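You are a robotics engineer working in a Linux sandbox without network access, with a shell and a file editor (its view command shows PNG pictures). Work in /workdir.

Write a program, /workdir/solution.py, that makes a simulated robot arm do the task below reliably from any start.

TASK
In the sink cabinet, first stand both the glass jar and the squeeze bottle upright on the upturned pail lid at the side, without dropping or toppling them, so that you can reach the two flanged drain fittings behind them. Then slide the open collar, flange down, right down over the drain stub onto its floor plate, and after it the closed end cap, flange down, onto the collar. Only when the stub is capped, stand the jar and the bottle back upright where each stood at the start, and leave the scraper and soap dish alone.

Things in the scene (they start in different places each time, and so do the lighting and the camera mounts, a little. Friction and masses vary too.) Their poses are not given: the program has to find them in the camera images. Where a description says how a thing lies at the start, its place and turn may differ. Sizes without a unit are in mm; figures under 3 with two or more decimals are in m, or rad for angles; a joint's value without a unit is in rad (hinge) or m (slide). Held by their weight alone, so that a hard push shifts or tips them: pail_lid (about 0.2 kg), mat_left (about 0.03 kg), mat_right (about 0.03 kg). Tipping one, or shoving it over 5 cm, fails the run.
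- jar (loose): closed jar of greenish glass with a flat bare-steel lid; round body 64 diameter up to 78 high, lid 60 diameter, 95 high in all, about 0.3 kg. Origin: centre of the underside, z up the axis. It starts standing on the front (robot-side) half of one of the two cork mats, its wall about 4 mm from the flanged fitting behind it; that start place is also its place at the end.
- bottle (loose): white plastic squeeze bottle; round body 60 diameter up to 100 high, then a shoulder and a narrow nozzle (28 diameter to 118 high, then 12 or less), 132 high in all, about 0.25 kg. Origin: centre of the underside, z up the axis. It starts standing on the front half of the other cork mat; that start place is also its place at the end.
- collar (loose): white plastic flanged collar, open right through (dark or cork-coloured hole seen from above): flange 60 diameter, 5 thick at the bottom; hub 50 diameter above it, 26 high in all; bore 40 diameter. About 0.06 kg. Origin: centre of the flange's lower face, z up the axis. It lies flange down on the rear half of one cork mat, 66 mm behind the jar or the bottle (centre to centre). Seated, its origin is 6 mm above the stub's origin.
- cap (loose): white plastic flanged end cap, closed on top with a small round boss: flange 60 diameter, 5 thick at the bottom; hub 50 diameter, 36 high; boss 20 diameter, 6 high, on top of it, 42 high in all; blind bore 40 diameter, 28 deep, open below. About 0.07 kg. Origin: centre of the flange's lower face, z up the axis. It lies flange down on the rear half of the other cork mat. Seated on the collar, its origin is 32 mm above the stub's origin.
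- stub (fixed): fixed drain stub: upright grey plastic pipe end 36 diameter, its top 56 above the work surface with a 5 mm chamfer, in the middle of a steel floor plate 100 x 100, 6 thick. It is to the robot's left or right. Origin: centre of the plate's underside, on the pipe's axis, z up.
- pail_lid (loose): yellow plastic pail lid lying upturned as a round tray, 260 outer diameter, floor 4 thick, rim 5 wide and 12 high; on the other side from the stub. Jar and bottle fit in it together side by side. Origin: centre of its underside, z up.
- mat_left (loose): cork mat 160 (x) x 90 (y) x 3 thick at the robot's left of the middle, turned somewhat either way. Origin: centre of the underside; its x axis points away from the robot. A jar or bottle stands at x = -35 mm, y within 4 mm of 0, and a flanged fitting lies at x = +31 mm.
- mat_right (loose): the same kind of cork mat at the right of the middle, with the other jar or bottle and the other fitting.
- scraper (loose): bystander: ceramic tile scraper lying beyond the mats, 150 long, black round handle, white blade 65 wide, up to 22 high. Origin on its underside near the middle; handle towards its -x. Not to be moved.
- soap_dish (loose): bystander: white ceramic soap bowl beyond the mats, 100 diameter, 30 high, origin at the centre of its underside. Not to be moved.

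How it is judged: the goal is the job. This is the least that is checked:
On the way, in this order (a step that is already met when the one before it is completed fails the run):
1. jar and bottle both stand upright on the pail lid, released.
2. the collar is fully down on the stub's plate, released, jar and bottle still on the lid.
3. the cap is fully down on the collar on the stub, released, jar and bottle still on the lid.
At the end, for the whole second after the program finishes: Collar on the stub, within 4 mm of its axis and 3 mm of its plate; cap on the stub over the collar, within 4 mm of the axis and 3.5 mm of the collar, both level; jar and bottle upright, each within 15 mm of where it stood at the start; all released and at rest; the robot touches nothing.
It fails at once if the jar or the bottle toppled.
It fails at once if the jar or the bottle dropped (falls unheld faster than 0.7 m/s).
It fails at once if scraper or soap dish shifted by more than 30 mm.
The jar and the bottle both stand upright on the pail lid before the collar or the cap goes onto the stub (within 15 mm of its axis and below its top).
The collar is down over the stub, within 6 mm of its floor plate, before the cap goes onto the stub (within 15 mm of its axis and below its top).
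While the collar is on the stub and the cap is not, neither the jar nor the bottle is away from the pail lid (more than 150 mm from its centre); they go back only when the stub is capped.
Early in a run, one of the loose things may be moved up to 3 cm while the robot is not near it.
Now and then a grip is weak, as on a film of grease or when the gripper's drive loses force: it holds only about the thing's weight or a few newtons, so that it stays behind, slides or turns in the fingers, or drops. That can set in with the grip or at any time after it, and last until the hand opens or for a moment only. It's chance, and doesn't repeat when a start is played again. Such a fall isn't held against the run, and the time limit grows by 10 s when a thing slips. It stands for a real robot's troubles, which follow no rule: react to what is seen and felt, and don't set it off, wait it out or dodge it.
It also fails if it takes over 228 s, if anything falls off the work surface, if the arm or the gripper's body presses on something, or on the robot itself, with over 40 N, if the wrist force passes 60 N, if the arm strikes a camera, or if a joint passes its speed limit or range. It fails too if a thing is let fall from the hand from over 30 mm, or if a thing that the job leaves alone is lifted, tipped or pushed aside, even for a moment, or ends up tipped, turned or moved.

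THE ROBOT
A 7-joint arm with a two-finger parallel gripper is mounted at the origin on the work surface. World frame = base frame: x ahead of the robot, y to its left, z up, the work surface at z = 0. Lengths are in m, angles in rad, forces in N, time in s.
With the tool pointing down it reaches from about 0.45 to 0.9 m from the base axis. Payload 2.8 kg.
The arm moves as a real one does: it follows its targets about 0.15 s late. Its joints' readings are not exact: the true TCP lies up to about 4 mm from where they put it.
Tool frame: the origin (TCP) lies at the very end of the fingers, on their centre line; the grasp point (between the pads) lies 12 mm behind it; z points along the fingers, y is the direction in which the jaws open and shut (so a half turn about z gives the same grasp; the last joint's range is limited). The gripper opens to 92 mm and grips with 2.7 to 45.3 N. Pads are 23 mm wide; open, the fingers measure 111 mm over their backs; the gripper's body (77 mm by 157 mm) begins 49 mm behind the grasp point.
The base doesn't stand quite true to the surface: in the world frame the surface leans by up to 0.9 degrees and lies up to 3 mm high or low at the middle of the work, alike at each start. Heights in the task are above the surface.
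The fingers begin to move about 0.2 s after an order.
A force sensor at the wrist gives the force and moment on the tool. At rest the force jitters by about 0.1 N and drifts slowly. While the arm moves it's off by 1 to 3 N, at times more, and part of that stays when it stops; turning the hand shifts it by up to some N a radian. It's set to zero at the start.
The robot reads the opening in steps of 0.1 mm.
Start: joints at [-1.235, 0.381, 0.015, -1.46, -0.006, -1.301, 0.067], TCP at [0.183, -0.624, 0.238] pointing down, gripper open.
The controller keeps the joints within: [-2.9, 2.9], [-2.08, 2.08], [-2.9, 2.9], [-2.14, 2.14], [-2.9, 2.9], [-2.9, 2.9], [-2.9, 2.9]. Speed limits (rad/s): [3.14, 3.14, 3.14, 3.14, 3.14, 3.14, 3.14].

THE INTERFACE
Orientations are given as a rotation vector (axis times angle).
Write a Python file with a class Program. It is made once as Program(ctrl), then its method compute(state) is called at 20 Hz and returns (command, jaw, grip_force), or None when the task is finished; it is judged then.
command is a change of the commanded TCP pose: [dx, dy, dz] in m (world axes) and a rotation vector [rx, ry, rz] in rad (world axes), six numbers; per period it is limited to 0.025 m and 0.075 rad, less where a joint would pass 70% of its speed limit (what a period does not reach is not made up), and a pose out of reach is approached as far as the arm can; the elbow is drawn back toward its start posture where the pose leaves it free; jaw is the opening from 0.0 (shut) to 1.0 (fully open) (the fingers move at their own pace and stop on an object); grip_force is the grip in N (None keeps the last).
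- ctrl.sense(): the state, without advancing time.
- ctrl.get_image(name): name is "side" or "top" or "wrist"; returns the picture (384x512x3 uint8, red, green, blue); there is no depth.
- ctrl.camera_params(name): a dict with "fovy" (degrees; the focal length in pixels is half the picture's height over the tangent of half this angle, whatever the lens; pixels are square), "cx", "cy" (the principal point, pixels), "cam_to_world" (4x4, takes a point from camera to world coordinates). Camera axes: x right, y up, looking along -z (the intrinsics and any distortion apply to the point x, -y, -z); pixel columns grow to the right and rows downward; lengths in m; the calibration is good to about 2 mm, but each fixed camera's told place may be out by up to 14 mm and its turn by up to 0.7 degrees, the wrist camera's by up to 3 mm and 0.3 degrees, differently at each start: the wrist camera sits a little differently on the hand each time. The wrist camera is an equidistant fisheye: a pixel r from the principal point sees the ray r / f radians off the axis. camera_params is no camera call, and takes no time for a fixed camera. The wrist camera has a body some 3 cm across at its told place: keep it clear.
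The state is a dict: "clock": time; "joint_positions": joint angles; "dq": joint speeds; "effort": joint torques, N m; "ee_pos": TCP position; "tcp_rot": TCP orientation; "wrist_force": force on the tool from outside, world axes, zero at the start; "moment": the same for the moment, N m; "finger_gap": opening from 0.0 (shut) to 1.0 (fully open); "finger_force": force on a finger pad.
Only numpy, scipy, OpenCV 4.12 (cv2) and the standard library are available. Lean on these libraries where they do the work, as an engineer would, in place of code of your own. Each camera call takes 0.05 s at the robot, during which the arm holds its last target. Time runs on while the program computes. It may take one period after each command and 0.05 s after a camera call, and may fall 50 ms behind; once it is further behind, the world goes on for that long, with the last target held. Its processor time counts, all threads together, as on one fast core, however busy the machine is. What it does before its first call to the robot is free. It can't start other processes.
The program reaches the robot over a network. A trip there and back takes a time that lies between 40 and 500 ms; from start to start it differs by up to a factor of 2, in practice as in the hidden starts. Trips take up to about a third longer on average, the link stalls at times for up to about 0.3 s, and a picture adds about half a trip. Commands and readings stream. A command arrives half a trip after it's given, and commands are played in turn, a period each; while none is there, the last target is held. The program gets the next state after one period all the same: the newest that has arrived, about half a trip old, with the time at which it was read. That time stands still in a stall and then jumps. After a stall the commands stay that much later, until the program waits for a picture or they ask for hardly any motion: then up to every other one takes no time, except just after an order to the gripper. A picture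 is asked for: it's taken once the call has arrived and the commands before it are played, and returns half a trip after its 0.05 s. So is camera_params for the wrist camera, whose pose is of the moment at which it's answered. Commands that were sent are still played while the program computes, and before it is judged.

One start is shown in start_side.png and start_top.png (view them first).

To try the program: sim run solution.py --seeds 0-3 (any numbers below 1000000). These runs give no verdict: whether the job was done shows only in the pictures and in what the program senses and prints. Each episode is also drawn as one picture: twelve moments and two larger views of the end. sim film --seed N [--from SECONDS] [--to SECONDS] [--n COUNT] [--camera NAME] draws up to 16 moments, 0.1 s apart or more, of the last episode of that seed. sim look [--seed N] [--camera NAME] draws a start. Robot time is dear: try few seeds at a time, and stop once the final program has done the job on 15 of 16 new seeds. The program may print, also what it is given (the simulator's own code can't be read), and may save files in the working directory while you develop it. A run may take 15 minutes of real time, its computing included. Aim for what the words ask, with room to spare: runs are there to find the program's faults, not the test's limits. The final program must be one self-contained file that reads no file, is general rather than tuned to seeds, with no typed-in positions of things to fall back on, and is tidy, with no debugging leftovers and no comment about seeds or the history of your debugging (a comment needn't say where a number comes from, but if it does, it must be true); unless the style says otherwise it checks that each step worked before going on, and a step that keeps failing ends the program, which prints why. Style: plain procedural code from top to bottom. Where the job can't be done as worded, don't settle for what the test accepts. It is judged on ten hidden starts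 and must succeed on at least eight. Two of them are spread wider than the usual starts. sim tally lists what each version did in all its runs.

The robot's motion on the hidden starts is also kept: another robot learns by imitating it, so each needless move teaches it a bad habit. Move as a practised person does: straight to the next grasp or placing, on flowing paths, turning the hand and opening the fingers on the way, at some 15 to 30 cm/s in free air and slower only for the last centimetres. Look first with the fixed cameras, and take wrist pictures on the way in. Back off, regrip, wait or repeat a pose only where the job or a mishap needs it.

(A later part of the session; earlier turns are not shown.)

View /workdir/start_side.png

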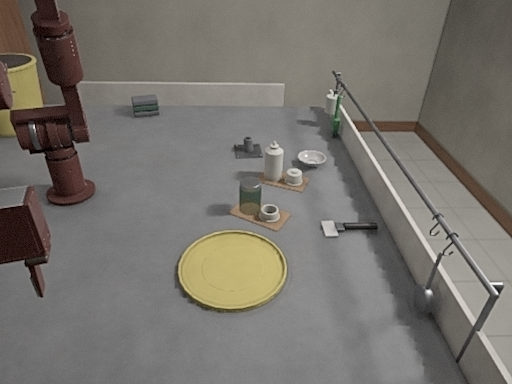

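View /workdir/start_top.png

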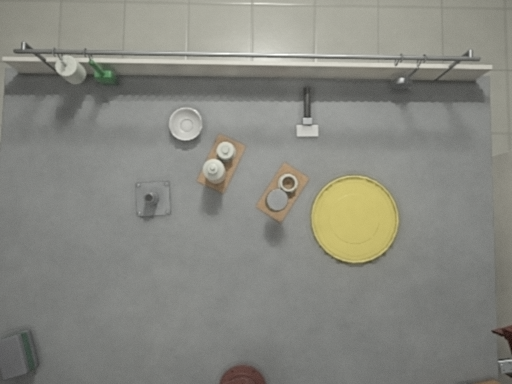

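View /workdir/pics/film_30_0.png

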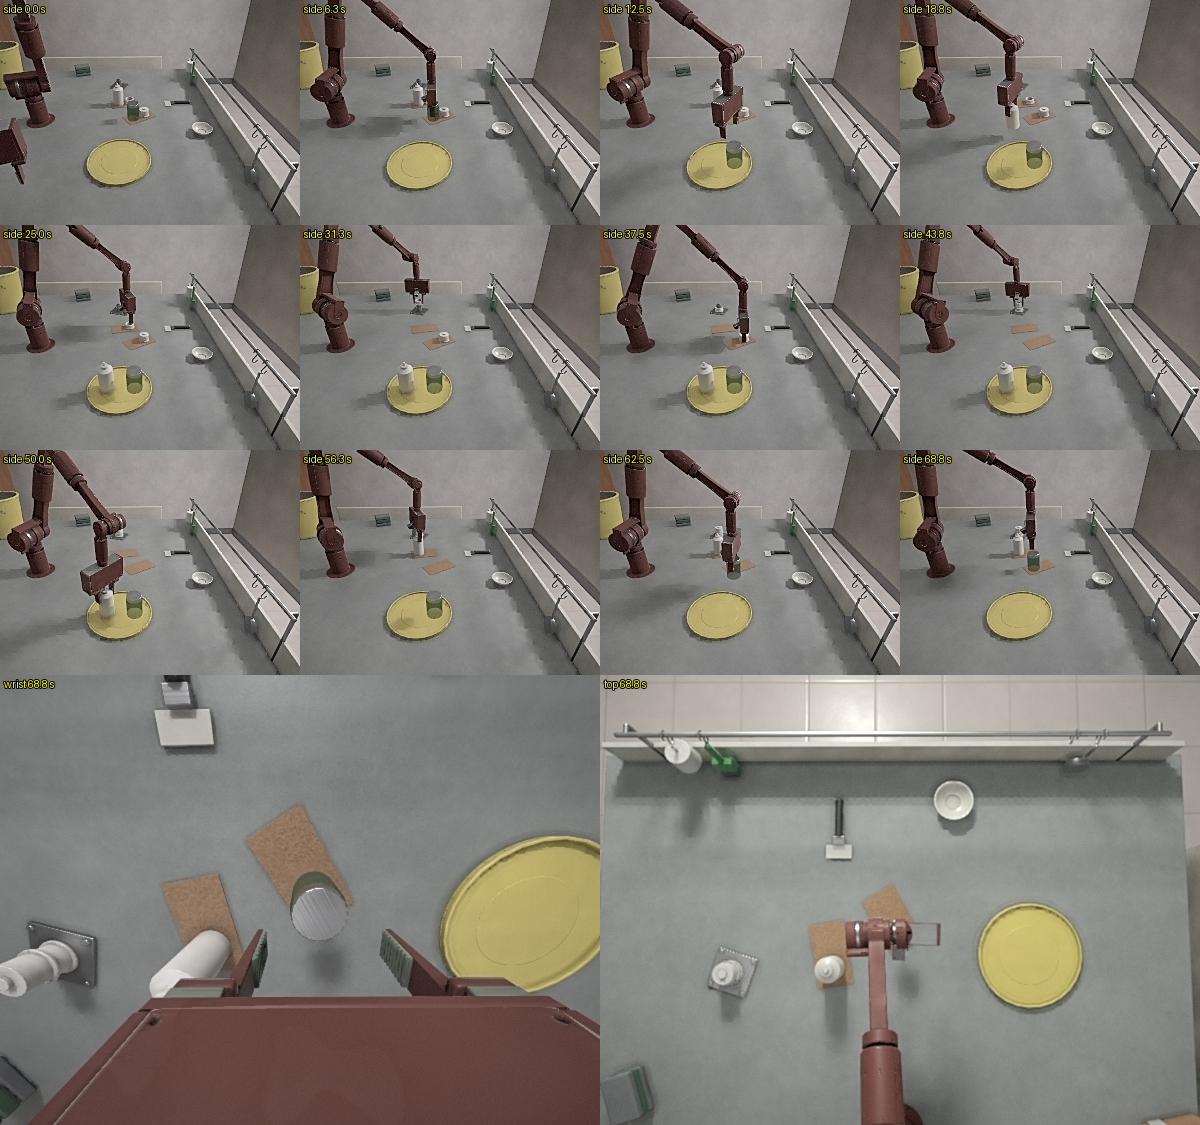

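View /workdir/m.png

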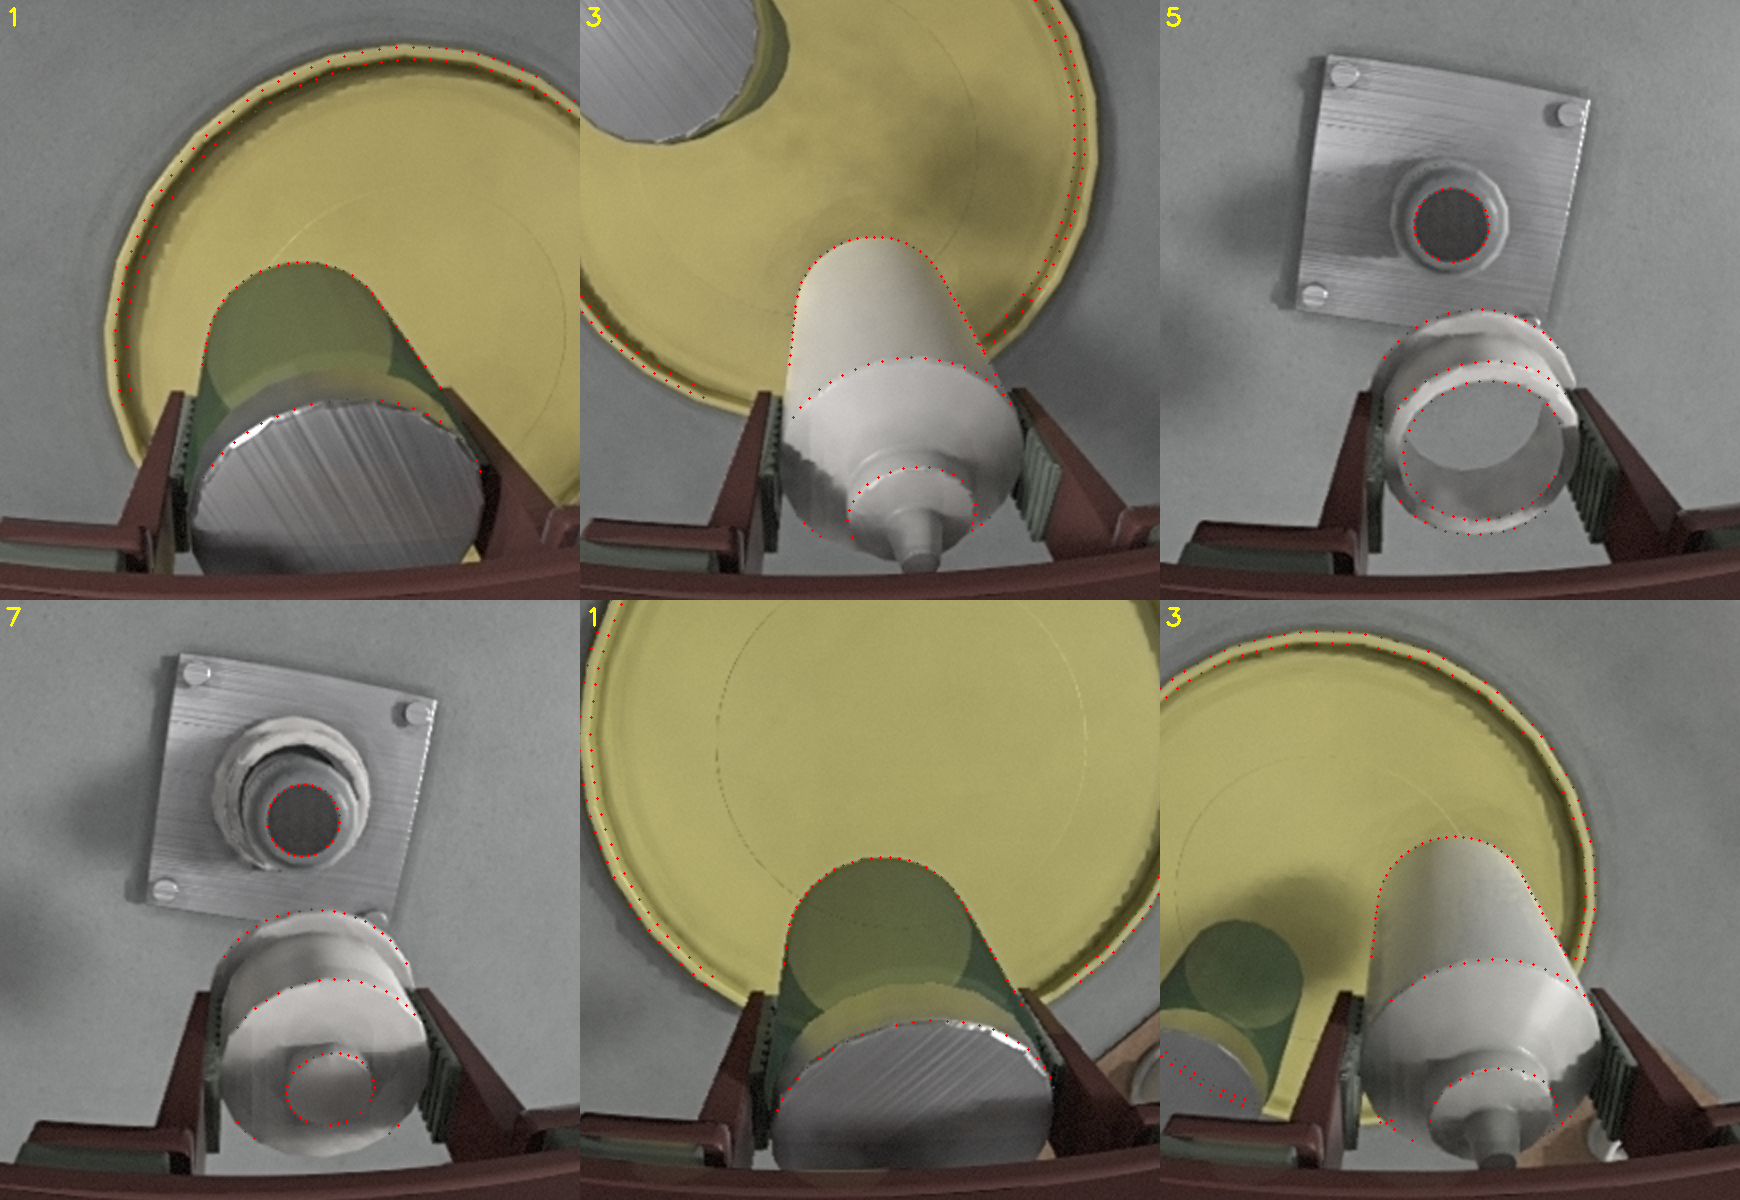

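```bash
cd /workdir; python3 -c "import matplotlib" ; cat > tl.py <<'E'
import sys,pickle,numpy as np
np.set_printoptions(suppress=True,linewidth=170)
R=pickle.load(open(f'data/run_{sys.argv[1]}.pkl','rb'))
for a in sys.argv[2:]:
  t0,t1,*k=map(float,a.split(':'));k=int(k[0]) if k else 1
  print()
  for st,p,o,h in [l for l in R['log'] if t0<=l[0]['clock']<=t1][::k]:
    print('%.2f'%st['clock'],(st['ee_pos']*1000).round(1),(p*1000).round(1),'F',st['wrist_force'].round(1),'gap %.1f ff %.1f o %.0f'%(st['finger_gap']*92,st['finger_force'],o*1000),h)
E
python3 tl.py 0 5.8:8:2 10.3:13.2 30.4:34.6
```

```text

5.81 [486.   -7.6  82.5] [485.  -10.2  49.6] F [-2.9 -1.8  0.6] gap 92.0 ff 0.0 o 92 None
5.91 [486.2  -7.   70. ] [485.  -10.2  49.5] F [-3.1 -2.3  0.2] gap 92.0 ff 0.0 o 0 None
5.98 [485.9  -7.   62.2] [485.  -10.2  49.5] F [-3.  -1.2  0.6] gap 92.0 ff 0.0 o 0 None
6.12 [485.6  -8.1  52.8] [485.  -10.2  49.5] F [-3.7 -1.3 -0.1] gap 92.0 ff 0.0 o 0 None
6.22 [485.6  -8.6  50.6] [485.  -10.2  49.5] F [-3.5 -2.3  0.2] gap 92.0 ff 0.0 o 0 None
6.33 [485.   -8.6  49.5] [485.  -10.2  49.5] F [-3.7 -2.   0.5] gap 92.0 ff 0.0 o 0 None
6.42 [484.3  -8.6  49. ] [485.  -10.2  49.5] F [-3.7 -1.4 -0.2] gap 86.4 ff 0.0 o 0 None
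6.53 [483.8  -8.5  48.7] [485.  -10.2  49.6] F [-3.8 -4.8 -1.5] gap 63.8 ff 22.1 o 0 jar
6.62 [483.8  -8.2  48.7] [485.  -10.2  50.8] F [-3.9 -1.4 -1.3] gap 63.8 ff 22.0 o 0 jar
6.72 [483.8  -8.2  48.7] [485.  -10.2  55.3] F [-3.8 -1.5 -2.1] gap 63.8 ff 22.0 o 0 jar
6.81 [483.9  -8.4  48.7] [485.  -10.2  63.8] F [-3.5 -1.8 -3. ] gap 63.8 ff 22.0 o 0 jar
6.92 [484.2  -8.8  49. ] [485.  -10.2  75.6] F [-3.9 -1.3 -3.1] gap 63.8 ff 22.0 o 0 jar
7.02 [484.6  -8.8  49.7] [485.  -10.9  88.2] F [-3.7 -1.6 -3.3] gap 63.8 ff 22.0 o 0 jar
7.09 [484.7  -8.7  50.7] [484.8 -15.   98.9] F [-3.9 -1.3 -3.7] gap 63.8 ff 22.0 o 0 jar
7.21 [484.4  -8.7  57.1] [484.5 -26.1 105.8] F [-3.9 -1.4 -3.5] gap 63.8 ff 22.0 o 0 jar
7.31 [484.7  -8.6  67.1] [483.9 -44.6 108.3] F [-3.3 -1.4 -3.5] gap 63.8 ff 22.0 o 0 jar
7.42 [485.4  -8.9  81.4] [483.1 -67.4 108. ] F [-4.4 -0.9 -3. ] gap 63.8 ff 22.0 o 0 jar
7.53 [485.6 -10.2  93. ] [482.4 -91.4 106.8] F [-3.3 -0.9 -3.1] gap 63.8 ff 22.0 o 0 jar
7.62 [485.9 -17.  101.7] [ 481.6 -115.3  105.6] F [-4.  -0.5 -3.9] gap 63.8 ff 22.0 o 0 jar
7.71 [485.7 -29.3 105.8] [ 480.9 -139.3  104.3] F [-3.8  0.4 -2.9] gap 63.8 ff 22.0 o 0 jar
7.82 [484.6 -51.5 108.7] [ 480.1 -163.2  103.1] F [-3.5  0.3 -3. ] gap 63.8 ff 22.0 o 0 jar
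7.92 [483.8 -77.1 108.3] [ 479.3 -187.2  101.8] F [-3.8  1.  -1.2] gap 63.8 ff 22.0 o 0 jar

10.30 [ 483.2 -332.7   75.8] [ 484.8 -340.2   50.5] F [-1.6 -1.  -2.5] gap 63.8 ff 22.0 o 0 jar
10.35 [ 483.  -336.4   71.8] [ 484.8 -340.2   49.9] F [-2.6 -2.  -3.7] gap 63.8 ff 22.0 o 0 jar
10.39 [ 483.4 -337.8   68.3] [ 484.8 -340.2   49.3] F [-2.1 -0.3 -3.7] gap 63.8 ff 22.0 o 0 jar
10.43 [ 483.7 -338.4   65.5] [ 484.8 -340.2   48.7] F [-1.9 -0.4 -3.2] gap 63.8 ff 22.0 o 0 jar
10.51 [ 485.  -339.4   60. ] [ 484.8 -340.2   48.1] F [-2.2 -0.8 -3.1] gap 63.8 ff 22.0 o 0 jar
10.56 [ 486.1 -339.8   57.6] [ 484.8 -340.2   47.5] F [-2.  -0.4 -3. ] gap 63.8 ff 22.0 o 0 jar
10.61 [ 486.9 -339.9   55.6] [ 484.8 -340.2   46.9] F [-1.7 -1.2 -3.3] gap 63.8 ff 22.0 o 0 jar
10.66 [ 486.8 -339.5   53.8] [ 484.8 -340.2   46.3] F [-1.5 -1.  -2.9] gap 63.8 ff 22.0 o 0 jar
10.70 [ 486.7 -339.1   52.6] [ 484.8 -340.2   45.7] F [-1.5 -0.5 -2.7] gap 63.8 ff 22.0 o 0 jar
10.72 [ 486.6 -339.    52.1] [ 484.8 -340.2   45.1] F [-2.1 -0.7 -3.1] gap 63.8 ff 22.0 o 0 jar
10.81 [ 486.5 -338.9   51.8] [ 484.8 -340.2   51.8] F [-2.2 -0.   2.8] gap 63.8 ff 22.0 o 0 jar
10.85 [ 486.5 -338.9   51.8] [ 484.8 -340.2   51.8] F [-2.3  0.1  4.5] gap 63.8 ff 22.0 o 92 jar
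10.90 [ 486.7 -338.9   51.7] [ 484.8 -340.2   51.8] F [-3.5  1.3  9. ] gap 63.8 ff 22.0 o 92 jar
10.96 [ 486.8 -339.    51.6] [ 484.8 -340.2   51.8] F [-3.8  1.7 11.1] gap 63.8 ff 22.0 o 92 jar
11.00 [ 487.1 -339.3   51.6] [ 484.8 -340.2   51.8] F [-3.6  1.5 11.5] gap 63.8 ff 22.0 o 92 jar
11.04 [ 487.3 -339.4   51.6] [ 484.8 -340.2   51.8] F [-4.3  1.7 13.2] gap 63.8 ff 22.0 o 92 jar
11.11 [ 487.6 -339.7   51.6] [ 484.8 -340.2   51.8] F [-4.8  1.5 14.7] gap 63.8 ff 22.0 o 92 jar
11.15 [ 487.7 -339.8   51.6] [ 484.8 -340.2   51.8] F [-4.5  1.5 13.6] gap 63.8 ff 22.0 o 92 jar
11.20 [ 487.7 -339.7   51.7] [ 484.8 -340.2   51.8] F [-2.4 -0.2  6.7] gap 63.8 ff 22.0 o 92 jar
11.26 [ 487.6 -339.8   51.7] [ 484.8 -340.2   51.8] F [-2.6 -0.7  4.7] gap 63.8 ff 22.0 o 92 jar
11.31 [ 487.6 -339.9   51.8] [ 484.8 -340.2   51.8] F [-2.4 -0.2  3.5] gap 63.8 ff 22.0 o 92 jar
11.36 [ 487.2 -339.3   51.1] [ 484.8 -340.2   51.8] F [-2.4 -0.6 -0.2] gap 69.3 ff 0.0 o 92 jar
11.39 [ 486.3 -338.7   50.7] [ 484.8 -340.2   52. ] F [-2.5 -0.4  0.1] gap 76.1 ff 0.0 o 92 None
11.44 [ 485.2 -338.2   50.4] [ 484.8 -340.2   52.7] F [-2.3 -0.7 -0.8] gap 85.9 ff 0.0 o 92 None
11.47 [ 484.8 -337.9   50.2] [ 484.8 -340.2   54.6] F [-2.2 -0.3 -0.8] gap 89.0 ff 0.0 o 92 None
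11.53 [ 484.6 -337.9   50.3] [ 484.8 -340.2   58.3] F [-2.3 -0.4 -0.2] gap 91.0 ff 0.0 o 92 None
11.60 [ 485.  -338.2   50.7] [ 484.8 -340.2   64.1] F [-2.5 -0.2  0. ] gap 91.8 ff 0.0 o 92 None
11.66 [ 485.6 -338.6   50.9] [ 484.8 -340.1   72.1] F [-2.2 -0.6  0.6] gap 91.9 ff 0.0 o 92 None
11.69 [ 485.8 -338.8   51.1] [ 484.7 -339.4   81.9] F [-2.5 -0.4  0.6] gap 92.0 ff 0.0 o 92 None
11.74 [ 485.8 -338.8   51.3] [ 484.4 -337.8   92.5] F [-2.1 -0.6  0. ] gap 92.0 ff 0.0 o 92 None
11.81 [ 485.7 -338.7   51.6] [ 483.8 -334.5  102.7] F [-2.2 -0.4 -0. ] gap 92.0 ff 0.0 o 92 None
11.86 [ 485.5 -338.6   52.3] [ 482.8 -329.1  111.7] F [-2.4 -0.5  0.2] gap 92.0 ff 0.0 o 92 None
11.91 [ 485.  -338.3   53.5] [ 481.5 -321.5  118.8] F [-1.6 -0.5  0.2] gap 92.0 ff 0.0 o 92 None
11.91 [ 485.  -338.3   53.5] [ 479.8 -311.7  123.8] F [-1.6 -0.5  0.2] gap 92.0 ff 0.0 o 92 None
11.96 [ 484.1 -337.8   55.6] [ 477.7 -300.2  127.3] F [-1.2 -0.6 -0.8] gap 92.0 ff 0.0 o 92 None
12.06 [ 482.8 -336.8   65.8] [ 475.4 -287.4  129.6] F [-2.3  0.6 -1.3] gap 92.0 ff 0.0 o 92 None
12.09 [ 483.  -336.8   71.2] [ 473.1 -273.9  131.4] F [-1.4  0.1 -0.9] gap 92.0 ff 0.0 o 92 None
12.15 [ 483.6 -337.    81.9] [ 470.6 -260.3  132.9] F [-0.8 -1.1 -0.3] gap 92.0 ff 0.0 o 92 None
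12.20 [ 483.2 -335.4   91.6] [ 468.2 -246.6  134.4] F [-1.9 -1.9  1.4] gap 92.0 ff 0.0 o 92 None
12.26 [ 482.4 -331.3  102.5] [ 465.8 -232.8  135.9] F [-2.7  1.1 -0.2] gap 92.0 ff 0.0 o 92 None
12.31 [ 482.7 -326.4  111.5] [ 463.4 -219.1  137.4] F [-0.9 -1.9  0.4] gap 92.0 ff 0.0 o 92 None
12.36 [ 482.  -318.9  118.8] [ 460.9 -205.4  138.9] F [-1.1  0.3 -0.4] gap 92.0 ff 0.0 o 92 None
12.40 [ 480.8 -311.   123.2] [ 458.5 -191.7  140.4] F [-3.8 -0.2 -0.8] gap 92.0 ff 0.0 o 92 None
12.44 [ 479.3 -301.9  126.6] [ 456.1 -178.   141.9] F [-4.  -0.1  1.5] gap 92.0 ff 0.0 o 92 None
12.47 [ 478.  -293.9  128.8] [ 453.6 -164.3  143.4] F [-3.9  0.3  1.3] gap 92.0 ff 0.0 o 92 None
12.52 [ 476.3 -283.4  131. ] [ 451.2 -150.6  144.9] F [-3.   1.3 -0.1] gap 92.0 ff 0.0 o 92 None
12.56 [ 474.5 -272.4  132.8] [ 448.8 -136.9  146.4] F [-2.4  1.4  0.3] gap 92.0 ff 0.0 o 92 None
12.66 [ 470.  -245.3  136.3] [ 446.4 -123.2  147.8] F [-2.8 -1.3  0.6] gap 92.0 ff 0.0 o 92 None
12.69 [ 468.6 -236.3  137.4] [ 443.9 -109.5  149.3] F [-3.6 -1.4  0. ] gap 92.0 ff 0.0 o 92 None
12.74 [ 466.5 -223.2  138.8] [441.5 -95.8 150.8] F [-3.3 -1.6  1.2] gap 92.0 ff 0.0 o 92 None
12.78 [ 464.9 -214.4  139.8] [439.1 -82.1 152.3] F [-3.  -0.5 -1. ] gap 92.0 ff 0.0 o 92 None
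12.85 [ 461.3 -194.7  142. ] [436.7 -68.4 153.8] F [-4.2 -1.1  0.4] gap 92.0 ff 0.0 o 92 None
12.90 [ 459.  -181.   143.5] [434.2 -54.7 155.3] F [-3.4 -0.9 -0.8] gap 92.0 ff 0.0 o 92 None
12.94 [ 457.  -169.6  144.8] [431.8 -41.  156.8] F [-3.  -1.6  0.1] gap 92.0 ff 0.0 o 92 None
13.01 [ 453.9 -151.2  146.8] [429.4 -27.3 158.3] F [-2.8 -3.1  0.1] gap 92.0 ff 0.0 o 92 None
13.06 [ 451.5 -137.5  148.3] [426.9 -13.5 159.8] F [-3.2 -0.9  0.8] gap 92.0 ff 0.0 o 92 None
13.11 [ 449.1 -123.7  149.8] [424.5   0.2 161.3] F [-3.1 -0.1 -0.1] gap 92.0 ff 0.0 o 92 None
13.12 [ 448.4 -119.1  150.3] [422.1  13.9 162.8] F [-3.8 -1.4  1.7] gap 92.0 ff 0.0 o 92 None
13.17 [ 446.4 -107.7  151.6] [419.7  27.6 164.3] F [-3.8 -1.6  1.2] gap 92.0 ff 0.0 o 92 None

30.41 [387.1 367.4  83.1] [387.4 410.   72.1] F [-1.5 -6.2 -0.4] gap 49.0 ff 15.0 o 0 collar
30.48 [387.3 373.5  82.4] [387.5 410.2  70.2] F [-2.6 -5.7 -0.4] gap 49.0 ff 15.0 o 0 collar
30.52 [386.7 376.2  82.3] [387.5 410.2  68.4] F [-2.5 -6.1  0. ] gap 49.0 ff 15.0 o 0 collar
30.57 [385.7 379.7  81.9] [387.5 410.2  66.7] F [-2.7 -6.8 -0. ] gap 49.0 ff 15.0 o 0 collar
30.65 [385.6 387.5  80.6] [387.5 410.2  65.1] F [-3.2 -5.9 -0.9] gap 49.0 ff 15.0 o 0 collar
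30.70 [386.1 393.1  79.8] [387.5 410.2  63.7] F [-3.3 -5.2 -0.3] gap 49.0 ff 15.0 o 0 collar
30.73 [386.4 396.9  79.1] [387.5 410.2  62.4] F [-3.7 -5.   0. ] gap 49.0 ff 15.0 o 0 collar
30.78 [387.  402.5  78. ] [387.5 410.2  61.2] F [-3.  -4.3 -0.7] gap 49.0 ff 15.0 o 0 collar
30.83 [387.1 407.4  76.7] [387.5 410.2  59.9] F [-1.7 -5.1 -0.3] gap 49.0 ff 15.0 o 0 collar
30.88 [386.8 410.1  75.2] [387.5 410.2  58.5] F [-2.8 -5.  -0.4] gap 49.0 ff 15.0 o 0 collar
30.95 [387.  411.5  72.8] [387.5 410.2  56.9] F [-3.  -5.7  0.6] gap 49.0 ff 15.0 o 0 collar
30.99 [387.3 411.9  71.3] [387.5 410.2  55. ] F [-2.7 -5.4  0.1] gap 49.0 ff 15.0 o 0 collar
31.03 [387.6 412.   69.8] [387.5 410.2  52.6] F [-2.8 -5.8 -0.8] gap 49.0 ff 15.0 o 0 collar
31.08 [387.9 412.   68.2] [387.5 410.2  50. ] F [-2.4 -5.9 -0.3] gap 49.0 ff 15.0 o 0 collar
31.15 [388.3 412.1  66.2] [387.5 410.2  47.1] F [-2.6 -5.6 -0.3] gap 49.0 ff 15.0 o 0 collar
31.20 [388.4 412.3  64.9] [387.5 410.2  44.1] F [-2.5 -5.5 -0.2] gap 49.0 ff 15.0 o 0 collar
31.25 [388.6 412.4  63.7] [387.5 410.2  41.1] F [-2.1 -5.4 -1.2] gap 49.0 ff 15.0 o 0 collar
31.28 [388.7 412.5  62.9] [387.5 410.2  38.1] F [-2.5 -4.9 -0.8] gap 49.0 ff 15.0 o 0 collar
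31.33 [388.9 412.7  61.7] [387.5 410.2  35.1] F [-2.5 -5.6 -0. ] gap 49.0 ff 15.0 o 0 collar
31.36 [388.9 412.8  61.1] [387.5 410.2  32.1] F [-2.7 -5.6 -0.4] gap 49.0 ff 15.0 o 0 collar
31.41 [389.1 413.   59.8] [387.5 410.2  29.1] F [-2.7 -5.7  0. ] gap 49.0 ff 15.0 o 0 collar
31.48 [388.4 411.9  57.8] [387.5 410.2  26.2] F [-2.9 -5.8  0.8] gap 49.0 ff 15.0 o 0 collar
31.55 [388.6 410.9  54.2] [387.5 410.2  23.3] F [-2.9 -6.5  0.3] gap 49.0 ff 15.0 o 0 collar
31.60 [389.2 410.5  51.5] [387.5 410.2  20.8] F [-3.1 -6.7  0. ] gap 49.0 ff 15.0 o 0 collar
31.65 [389.4 410.2  48.6] [387.5 410.2  18.8] F [-2.9 -6.3  0.1] gap 49.0 ff 15.0 o 0 collar
31.70 [389.1 410.5  45.7] [387.5 410.2  17.2] F [-3.1 -6.2  0.1] gap 49.0 ff 15.0 o 0 collar
31.72 [389.  410.6  44.7] [387.5 410.2  16.2] F [-3.5 -5.9 -0.3] gap 49.0 ff 15.0 o 0 collar
31.74 [388.9 410.6  43.2] [387.5 410.2  15.4] F [-3.2 -5.8  0.3] gap 49.0 ff 15.0 o 0 collar
31.79 [388.7 410.7  40.1] [387.5 410.2  14.8] F [-2.8 -6.2 -0.3] gap 49.0 ff 15.0 o 0 collar
31.82 [388.7 410.7  38.6] [387.5 410.2  14.2] F [-2.3 -6.6  0.3] gap 49.0 ff 15.0 o 0 collar
31.82 [388.7 410.7  38.6] [387.5 410.2  13.6] F [-2.3 -6.6  0.3] gap 49.0 ff 15.0 o 0 collar
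31.98 [388.5 410.6  28.6] [387.5 410.2  13. ] F [-3.2 -7.5  0.2] gap 49.0 ff 15.0 o 0 collar
32.05 [388.5 410.6  24.9] [387.5 410.2  12.4] F [-3.1 -7.3  0.6] gap 49.0 ff 15.0 o 0 collar
32.10 [388.5 410.6  22.3] [387.5 410.2  11.8] F [-3.4 -7.8  0.1] gap 49.0 ff 15.0 o 0 collar
32.12 [388.5 410.6  21.5] [387.5 410.2  11.2] F [-3.4 -7.7  0.4] gap 49.0 ff 15.0 o 0 collar
32.17 [388.5 410.6  19.6] [387.5 410.2  10.6] F [-3.6 -7.7  0.9] gap 49.0 ff 15.0 o 0 collar
32.25 [388.5 410.6  17.3] [387.5 410.2  10. ] F [-3.2 -8.1 -0.2] gap 49.0 ff 15.0 o 0 collar
32.25 [388.5 410.6  17.3] [387.5 410.2   9.4] F [-3.2 -8.1 -0.2] gap 49.0 ff 15.0 o 0 collar
32.29 [388.5 410.6  16.5] [387.5 410.2   8.8] F [-3.3 -8.4  0. ] gap 49.0 ff 15.0 o 0 collar
32.40 [388.5 410.5  14.8] [387.5 410.2   8.2] F [-3.8 -8.3  0.6] gap 49.0 ff 15.0 o 0 collar
32.43 [388.4 410.6  14.3] [387.5 410.2   7.6] F [-3.8 -9.3  0.7] gap 49.0 ff 15.0 o 0 collar
32.49 [388.4 410.6  13.6] [387.5 410.2   7. ] F [-3.5 -8.9  0.9] gap 49.0 ff 15.0 o 0 collar
32.54 [388.4 410.6  13. ] [387.5 410.2   6.4] F [-3.7 -9.6  1.1] gap 49.0 ff 15.0 o 0 collar
32.57 [388.4 410.6  12.6] [387.5 410.2   5.8] F [-3.7 -9.8  1.1] gap 49.0 ff 15.0 o 0 collar
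32.62 [388.4 410.6  12.2] [387.5 410.2  12.2] F [ -4.4 -11.3   4.8] gap 49.0 ff 15.0 o 0 collar
32.69 [388.3 410.6  12.1] [387.5 410.2  12.2] F [ -5.3 -11.6  10.5] gap 49.0 ff 15.0 o 72 collar
32.74 [388.4 410.6  12. ] [387.5 410.2  12.2] F [ -5.5 -11.7  13.6] gap 49.0 ff 15.0 o 72 collar
32.80 [388.4 410.6  11.9] [387.5 410.2  12.2] F [ -6.1 -12.3  15.9] gap 49.0 ff 15.0 o 72 collar
32.85 [388.5 410.6  11.7] [387.5 410.2  12.2] F [ -6.7 -12.7  17.3] gap 49.0 ff 15.0 o 72 collar
32.90 [388.5 410.6  11.6] [387.5 410.2  12.2] F [ -7.4 -13.2  20.6] gap 49.0 ff 15.0 o 72 collar
32.95 [388.5 410.6  11.6] [387.5 410.2  12.2] F [ -8.4 -14.1  23.3] gap 49.0 ff 15.0 o 72 collar
33.00 [388.5 410.6  11.5] [387.5 410.2  12.2] F [ -9.8 -14.9  24.6] gap 49.0 ff 15.0 o 72 collar
33.05 [388.5 410.6  11.5] [387.5 410.2  12.2] F [-10.6 -15.6  28.8] gap 49.0 ff 15.0 o 72 collar
33.10 [388.5 410.6  11.5] [387.5 410.2  12.2] F [-10.  -15.3  25.7] gap 49.0 ff 15.0 o 72 collar
33.15 [388.5 410.6  11.6] [387.5 410.2  12.2] F [ -7.3 -13.5  17.8] gap 49.0 ff 15.0 o 72 collar
33.20 [388.5 410.6  11.7] [387.5 410.2  12.2] F [ -5.7 -12.1  13.4] gap 49.0 ff 15.0 o 72 collar
33.23 [388.5 410.6  11.7] [387.5 410.2  12.2] F [ -4.7 -11.3  11.1] gap 49.0 ff 15.0 o 72 collar
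33.27 [388.6 411.1  11.5] [387.5 410.2  12.2] F [-0.5 -5.7  0.2] gap 49.9 ff 0.0 o 72 collar
33.35 [386.5 415.5  11.3] [387.5 410.2  12.3] F [-0.8 -6.7  0.5] gap 62.9 ff 0.0 o 72 None
33.39 [384.9 417.2  11.5] [387.5 410.2  13.1] F [-4.4 -4.1  0.8] gap 68.2 ff 0.0 o 72 None
33.42 [384.7 417.2  11.6] [387.5 410.2  14.9] F [-2.9 -5.2  0.5] gap 70.1 ff 0.0 o 72 None
33.50 [385.5 415.6  11.7] [387.6 409.9  18.3] F [-2.5 -5.2  0.4] gap 71.7 ff 0.0 o 72 None
33.55 [386.  414.7  11.8] [387.9 409.   23.3] F [-2.6 -5.8  0.2] gap 71.9 ff 0.0 o 72 None
33.60 [386.4 414.1  11.8] [388.8 406.9  29.3] F [-2.1 -5.9 -0.1] gap 71.9 ff 0.0 o 72 None
33.63 [386.7 413.8  11.9] [390.3 403.1  35.9] F [-2.2 -5.5 -0. ] gap 71.9 ff 0.0 o 72 None
33.68 [387.  413.3  11.9] [392.7 397.2  42.2] F [-2.3 -5.6  0.2] gap 72.1 ff 0.0 o 72 None
33.72 [387.2 413.1  12. ] [395.8 389.2  47.6] F [-2.3 -5.5  0. ] gap 72.1 ff 0.0 o 72 None
33.77 [387.5 412.8  12. ] [399.8 379.3  51.7] F [-2.1 -5.6 -0.1] gap 72.1 ff 0.0 o 72 None
33.84 [387.7 412.4  12.1] [404.4 367.9  54.4] F [-2.1 -5.8  0.1] gap 72.1 ff 0.0 o 72 None
33.90 [387.8 412.1  12.4] [409.3 355.5  56.2] F [-2.3 -5.9  0.3] gap 72.1 ff 0.0 o 72 None
33.94 [387.7 411.9  12.6] [414.5 342.7  57.5] F [-2.4 -5.6  0.1] gap 72.1 ff 0.0 o 72 None
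33.99 [387.5 411.3  13.9] [419.6 329.7  58.7] F [-2.4 -6.1 -0.1] gap 72.1 ff 0.0 o 72 None
34.04 [387.6 410.7  17. ] [424.8 316.8  60. ] F [-2.  -5.9  0.8] gap 72.1 ff 0.0 o 72 None
34.08 [387.9 410.   20. ] [430.  303.8  61.2] F [-2.5 -5.1  0.2] gap 72.1 ff 0.0 o 72 None
34.12 [388.8 408.4  25.5] [435.2 290.9  62.4] F [-2.6 -5.2  0.1] gap 72.1 ff 0.0 o 72 None
34.20 [390.8 403.7  34.9] [440.4 277.9  63.6] F [-3.  -5.8 -1. ] gap 72.1 ff 0.0 o 72 None
34.23 [392.2 401.5  38.2] [445.5 265.   64.8] F [-3.  -5.9 -0.3] gap 72.1 ff 0.0 o 72 None
34.27 [396.1 395.8  44.6] [450.7 252.   66.1] F [-2.7 -5.   0.5] gap 72.1 ff 0.0 o 72 None
34.33 [400.  387.3  49.5] [455.9 239.1  67.3] F [-2.3 -4.9 -1.1] gap 72.1 ff 0.0 o 72 None
34.38 [404.2 376.6  52.9] [461.1 226.1  68.5] F [-3.8 -5.1  2. ] gap 72.1 ff 0.0 o 72 None
34.39 [405.7 372.7  53.8] [466.3 213.2  69.7] F [-5.  -6.1 -0.3] gap 72.1 ff 0.0 o 72 None
34.39 [405.7 372.7  53.8] [471.4 200.2  70.9] F [-5.  -6.1 -0.3] gap 72.1 ff 0.0 o 72 None
34.39 [405.7 372.7  53.8] [476.6 187.3  72.2] F [-5.  -6.1 -0.3] gap 72.1 ff 0.0 o 72 None
34.60 [426.7 320.1  60.9] [481.8 174.3  73.4] F [-4.  -6.7  1. ] gap 72.1 ff 0.0 o 72 None
Traceback (most recent call last):
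  File "<string>", line 1, in <module>
    import matplotlib
ModuleNotFoundError: No module named 'matplotlib'
```

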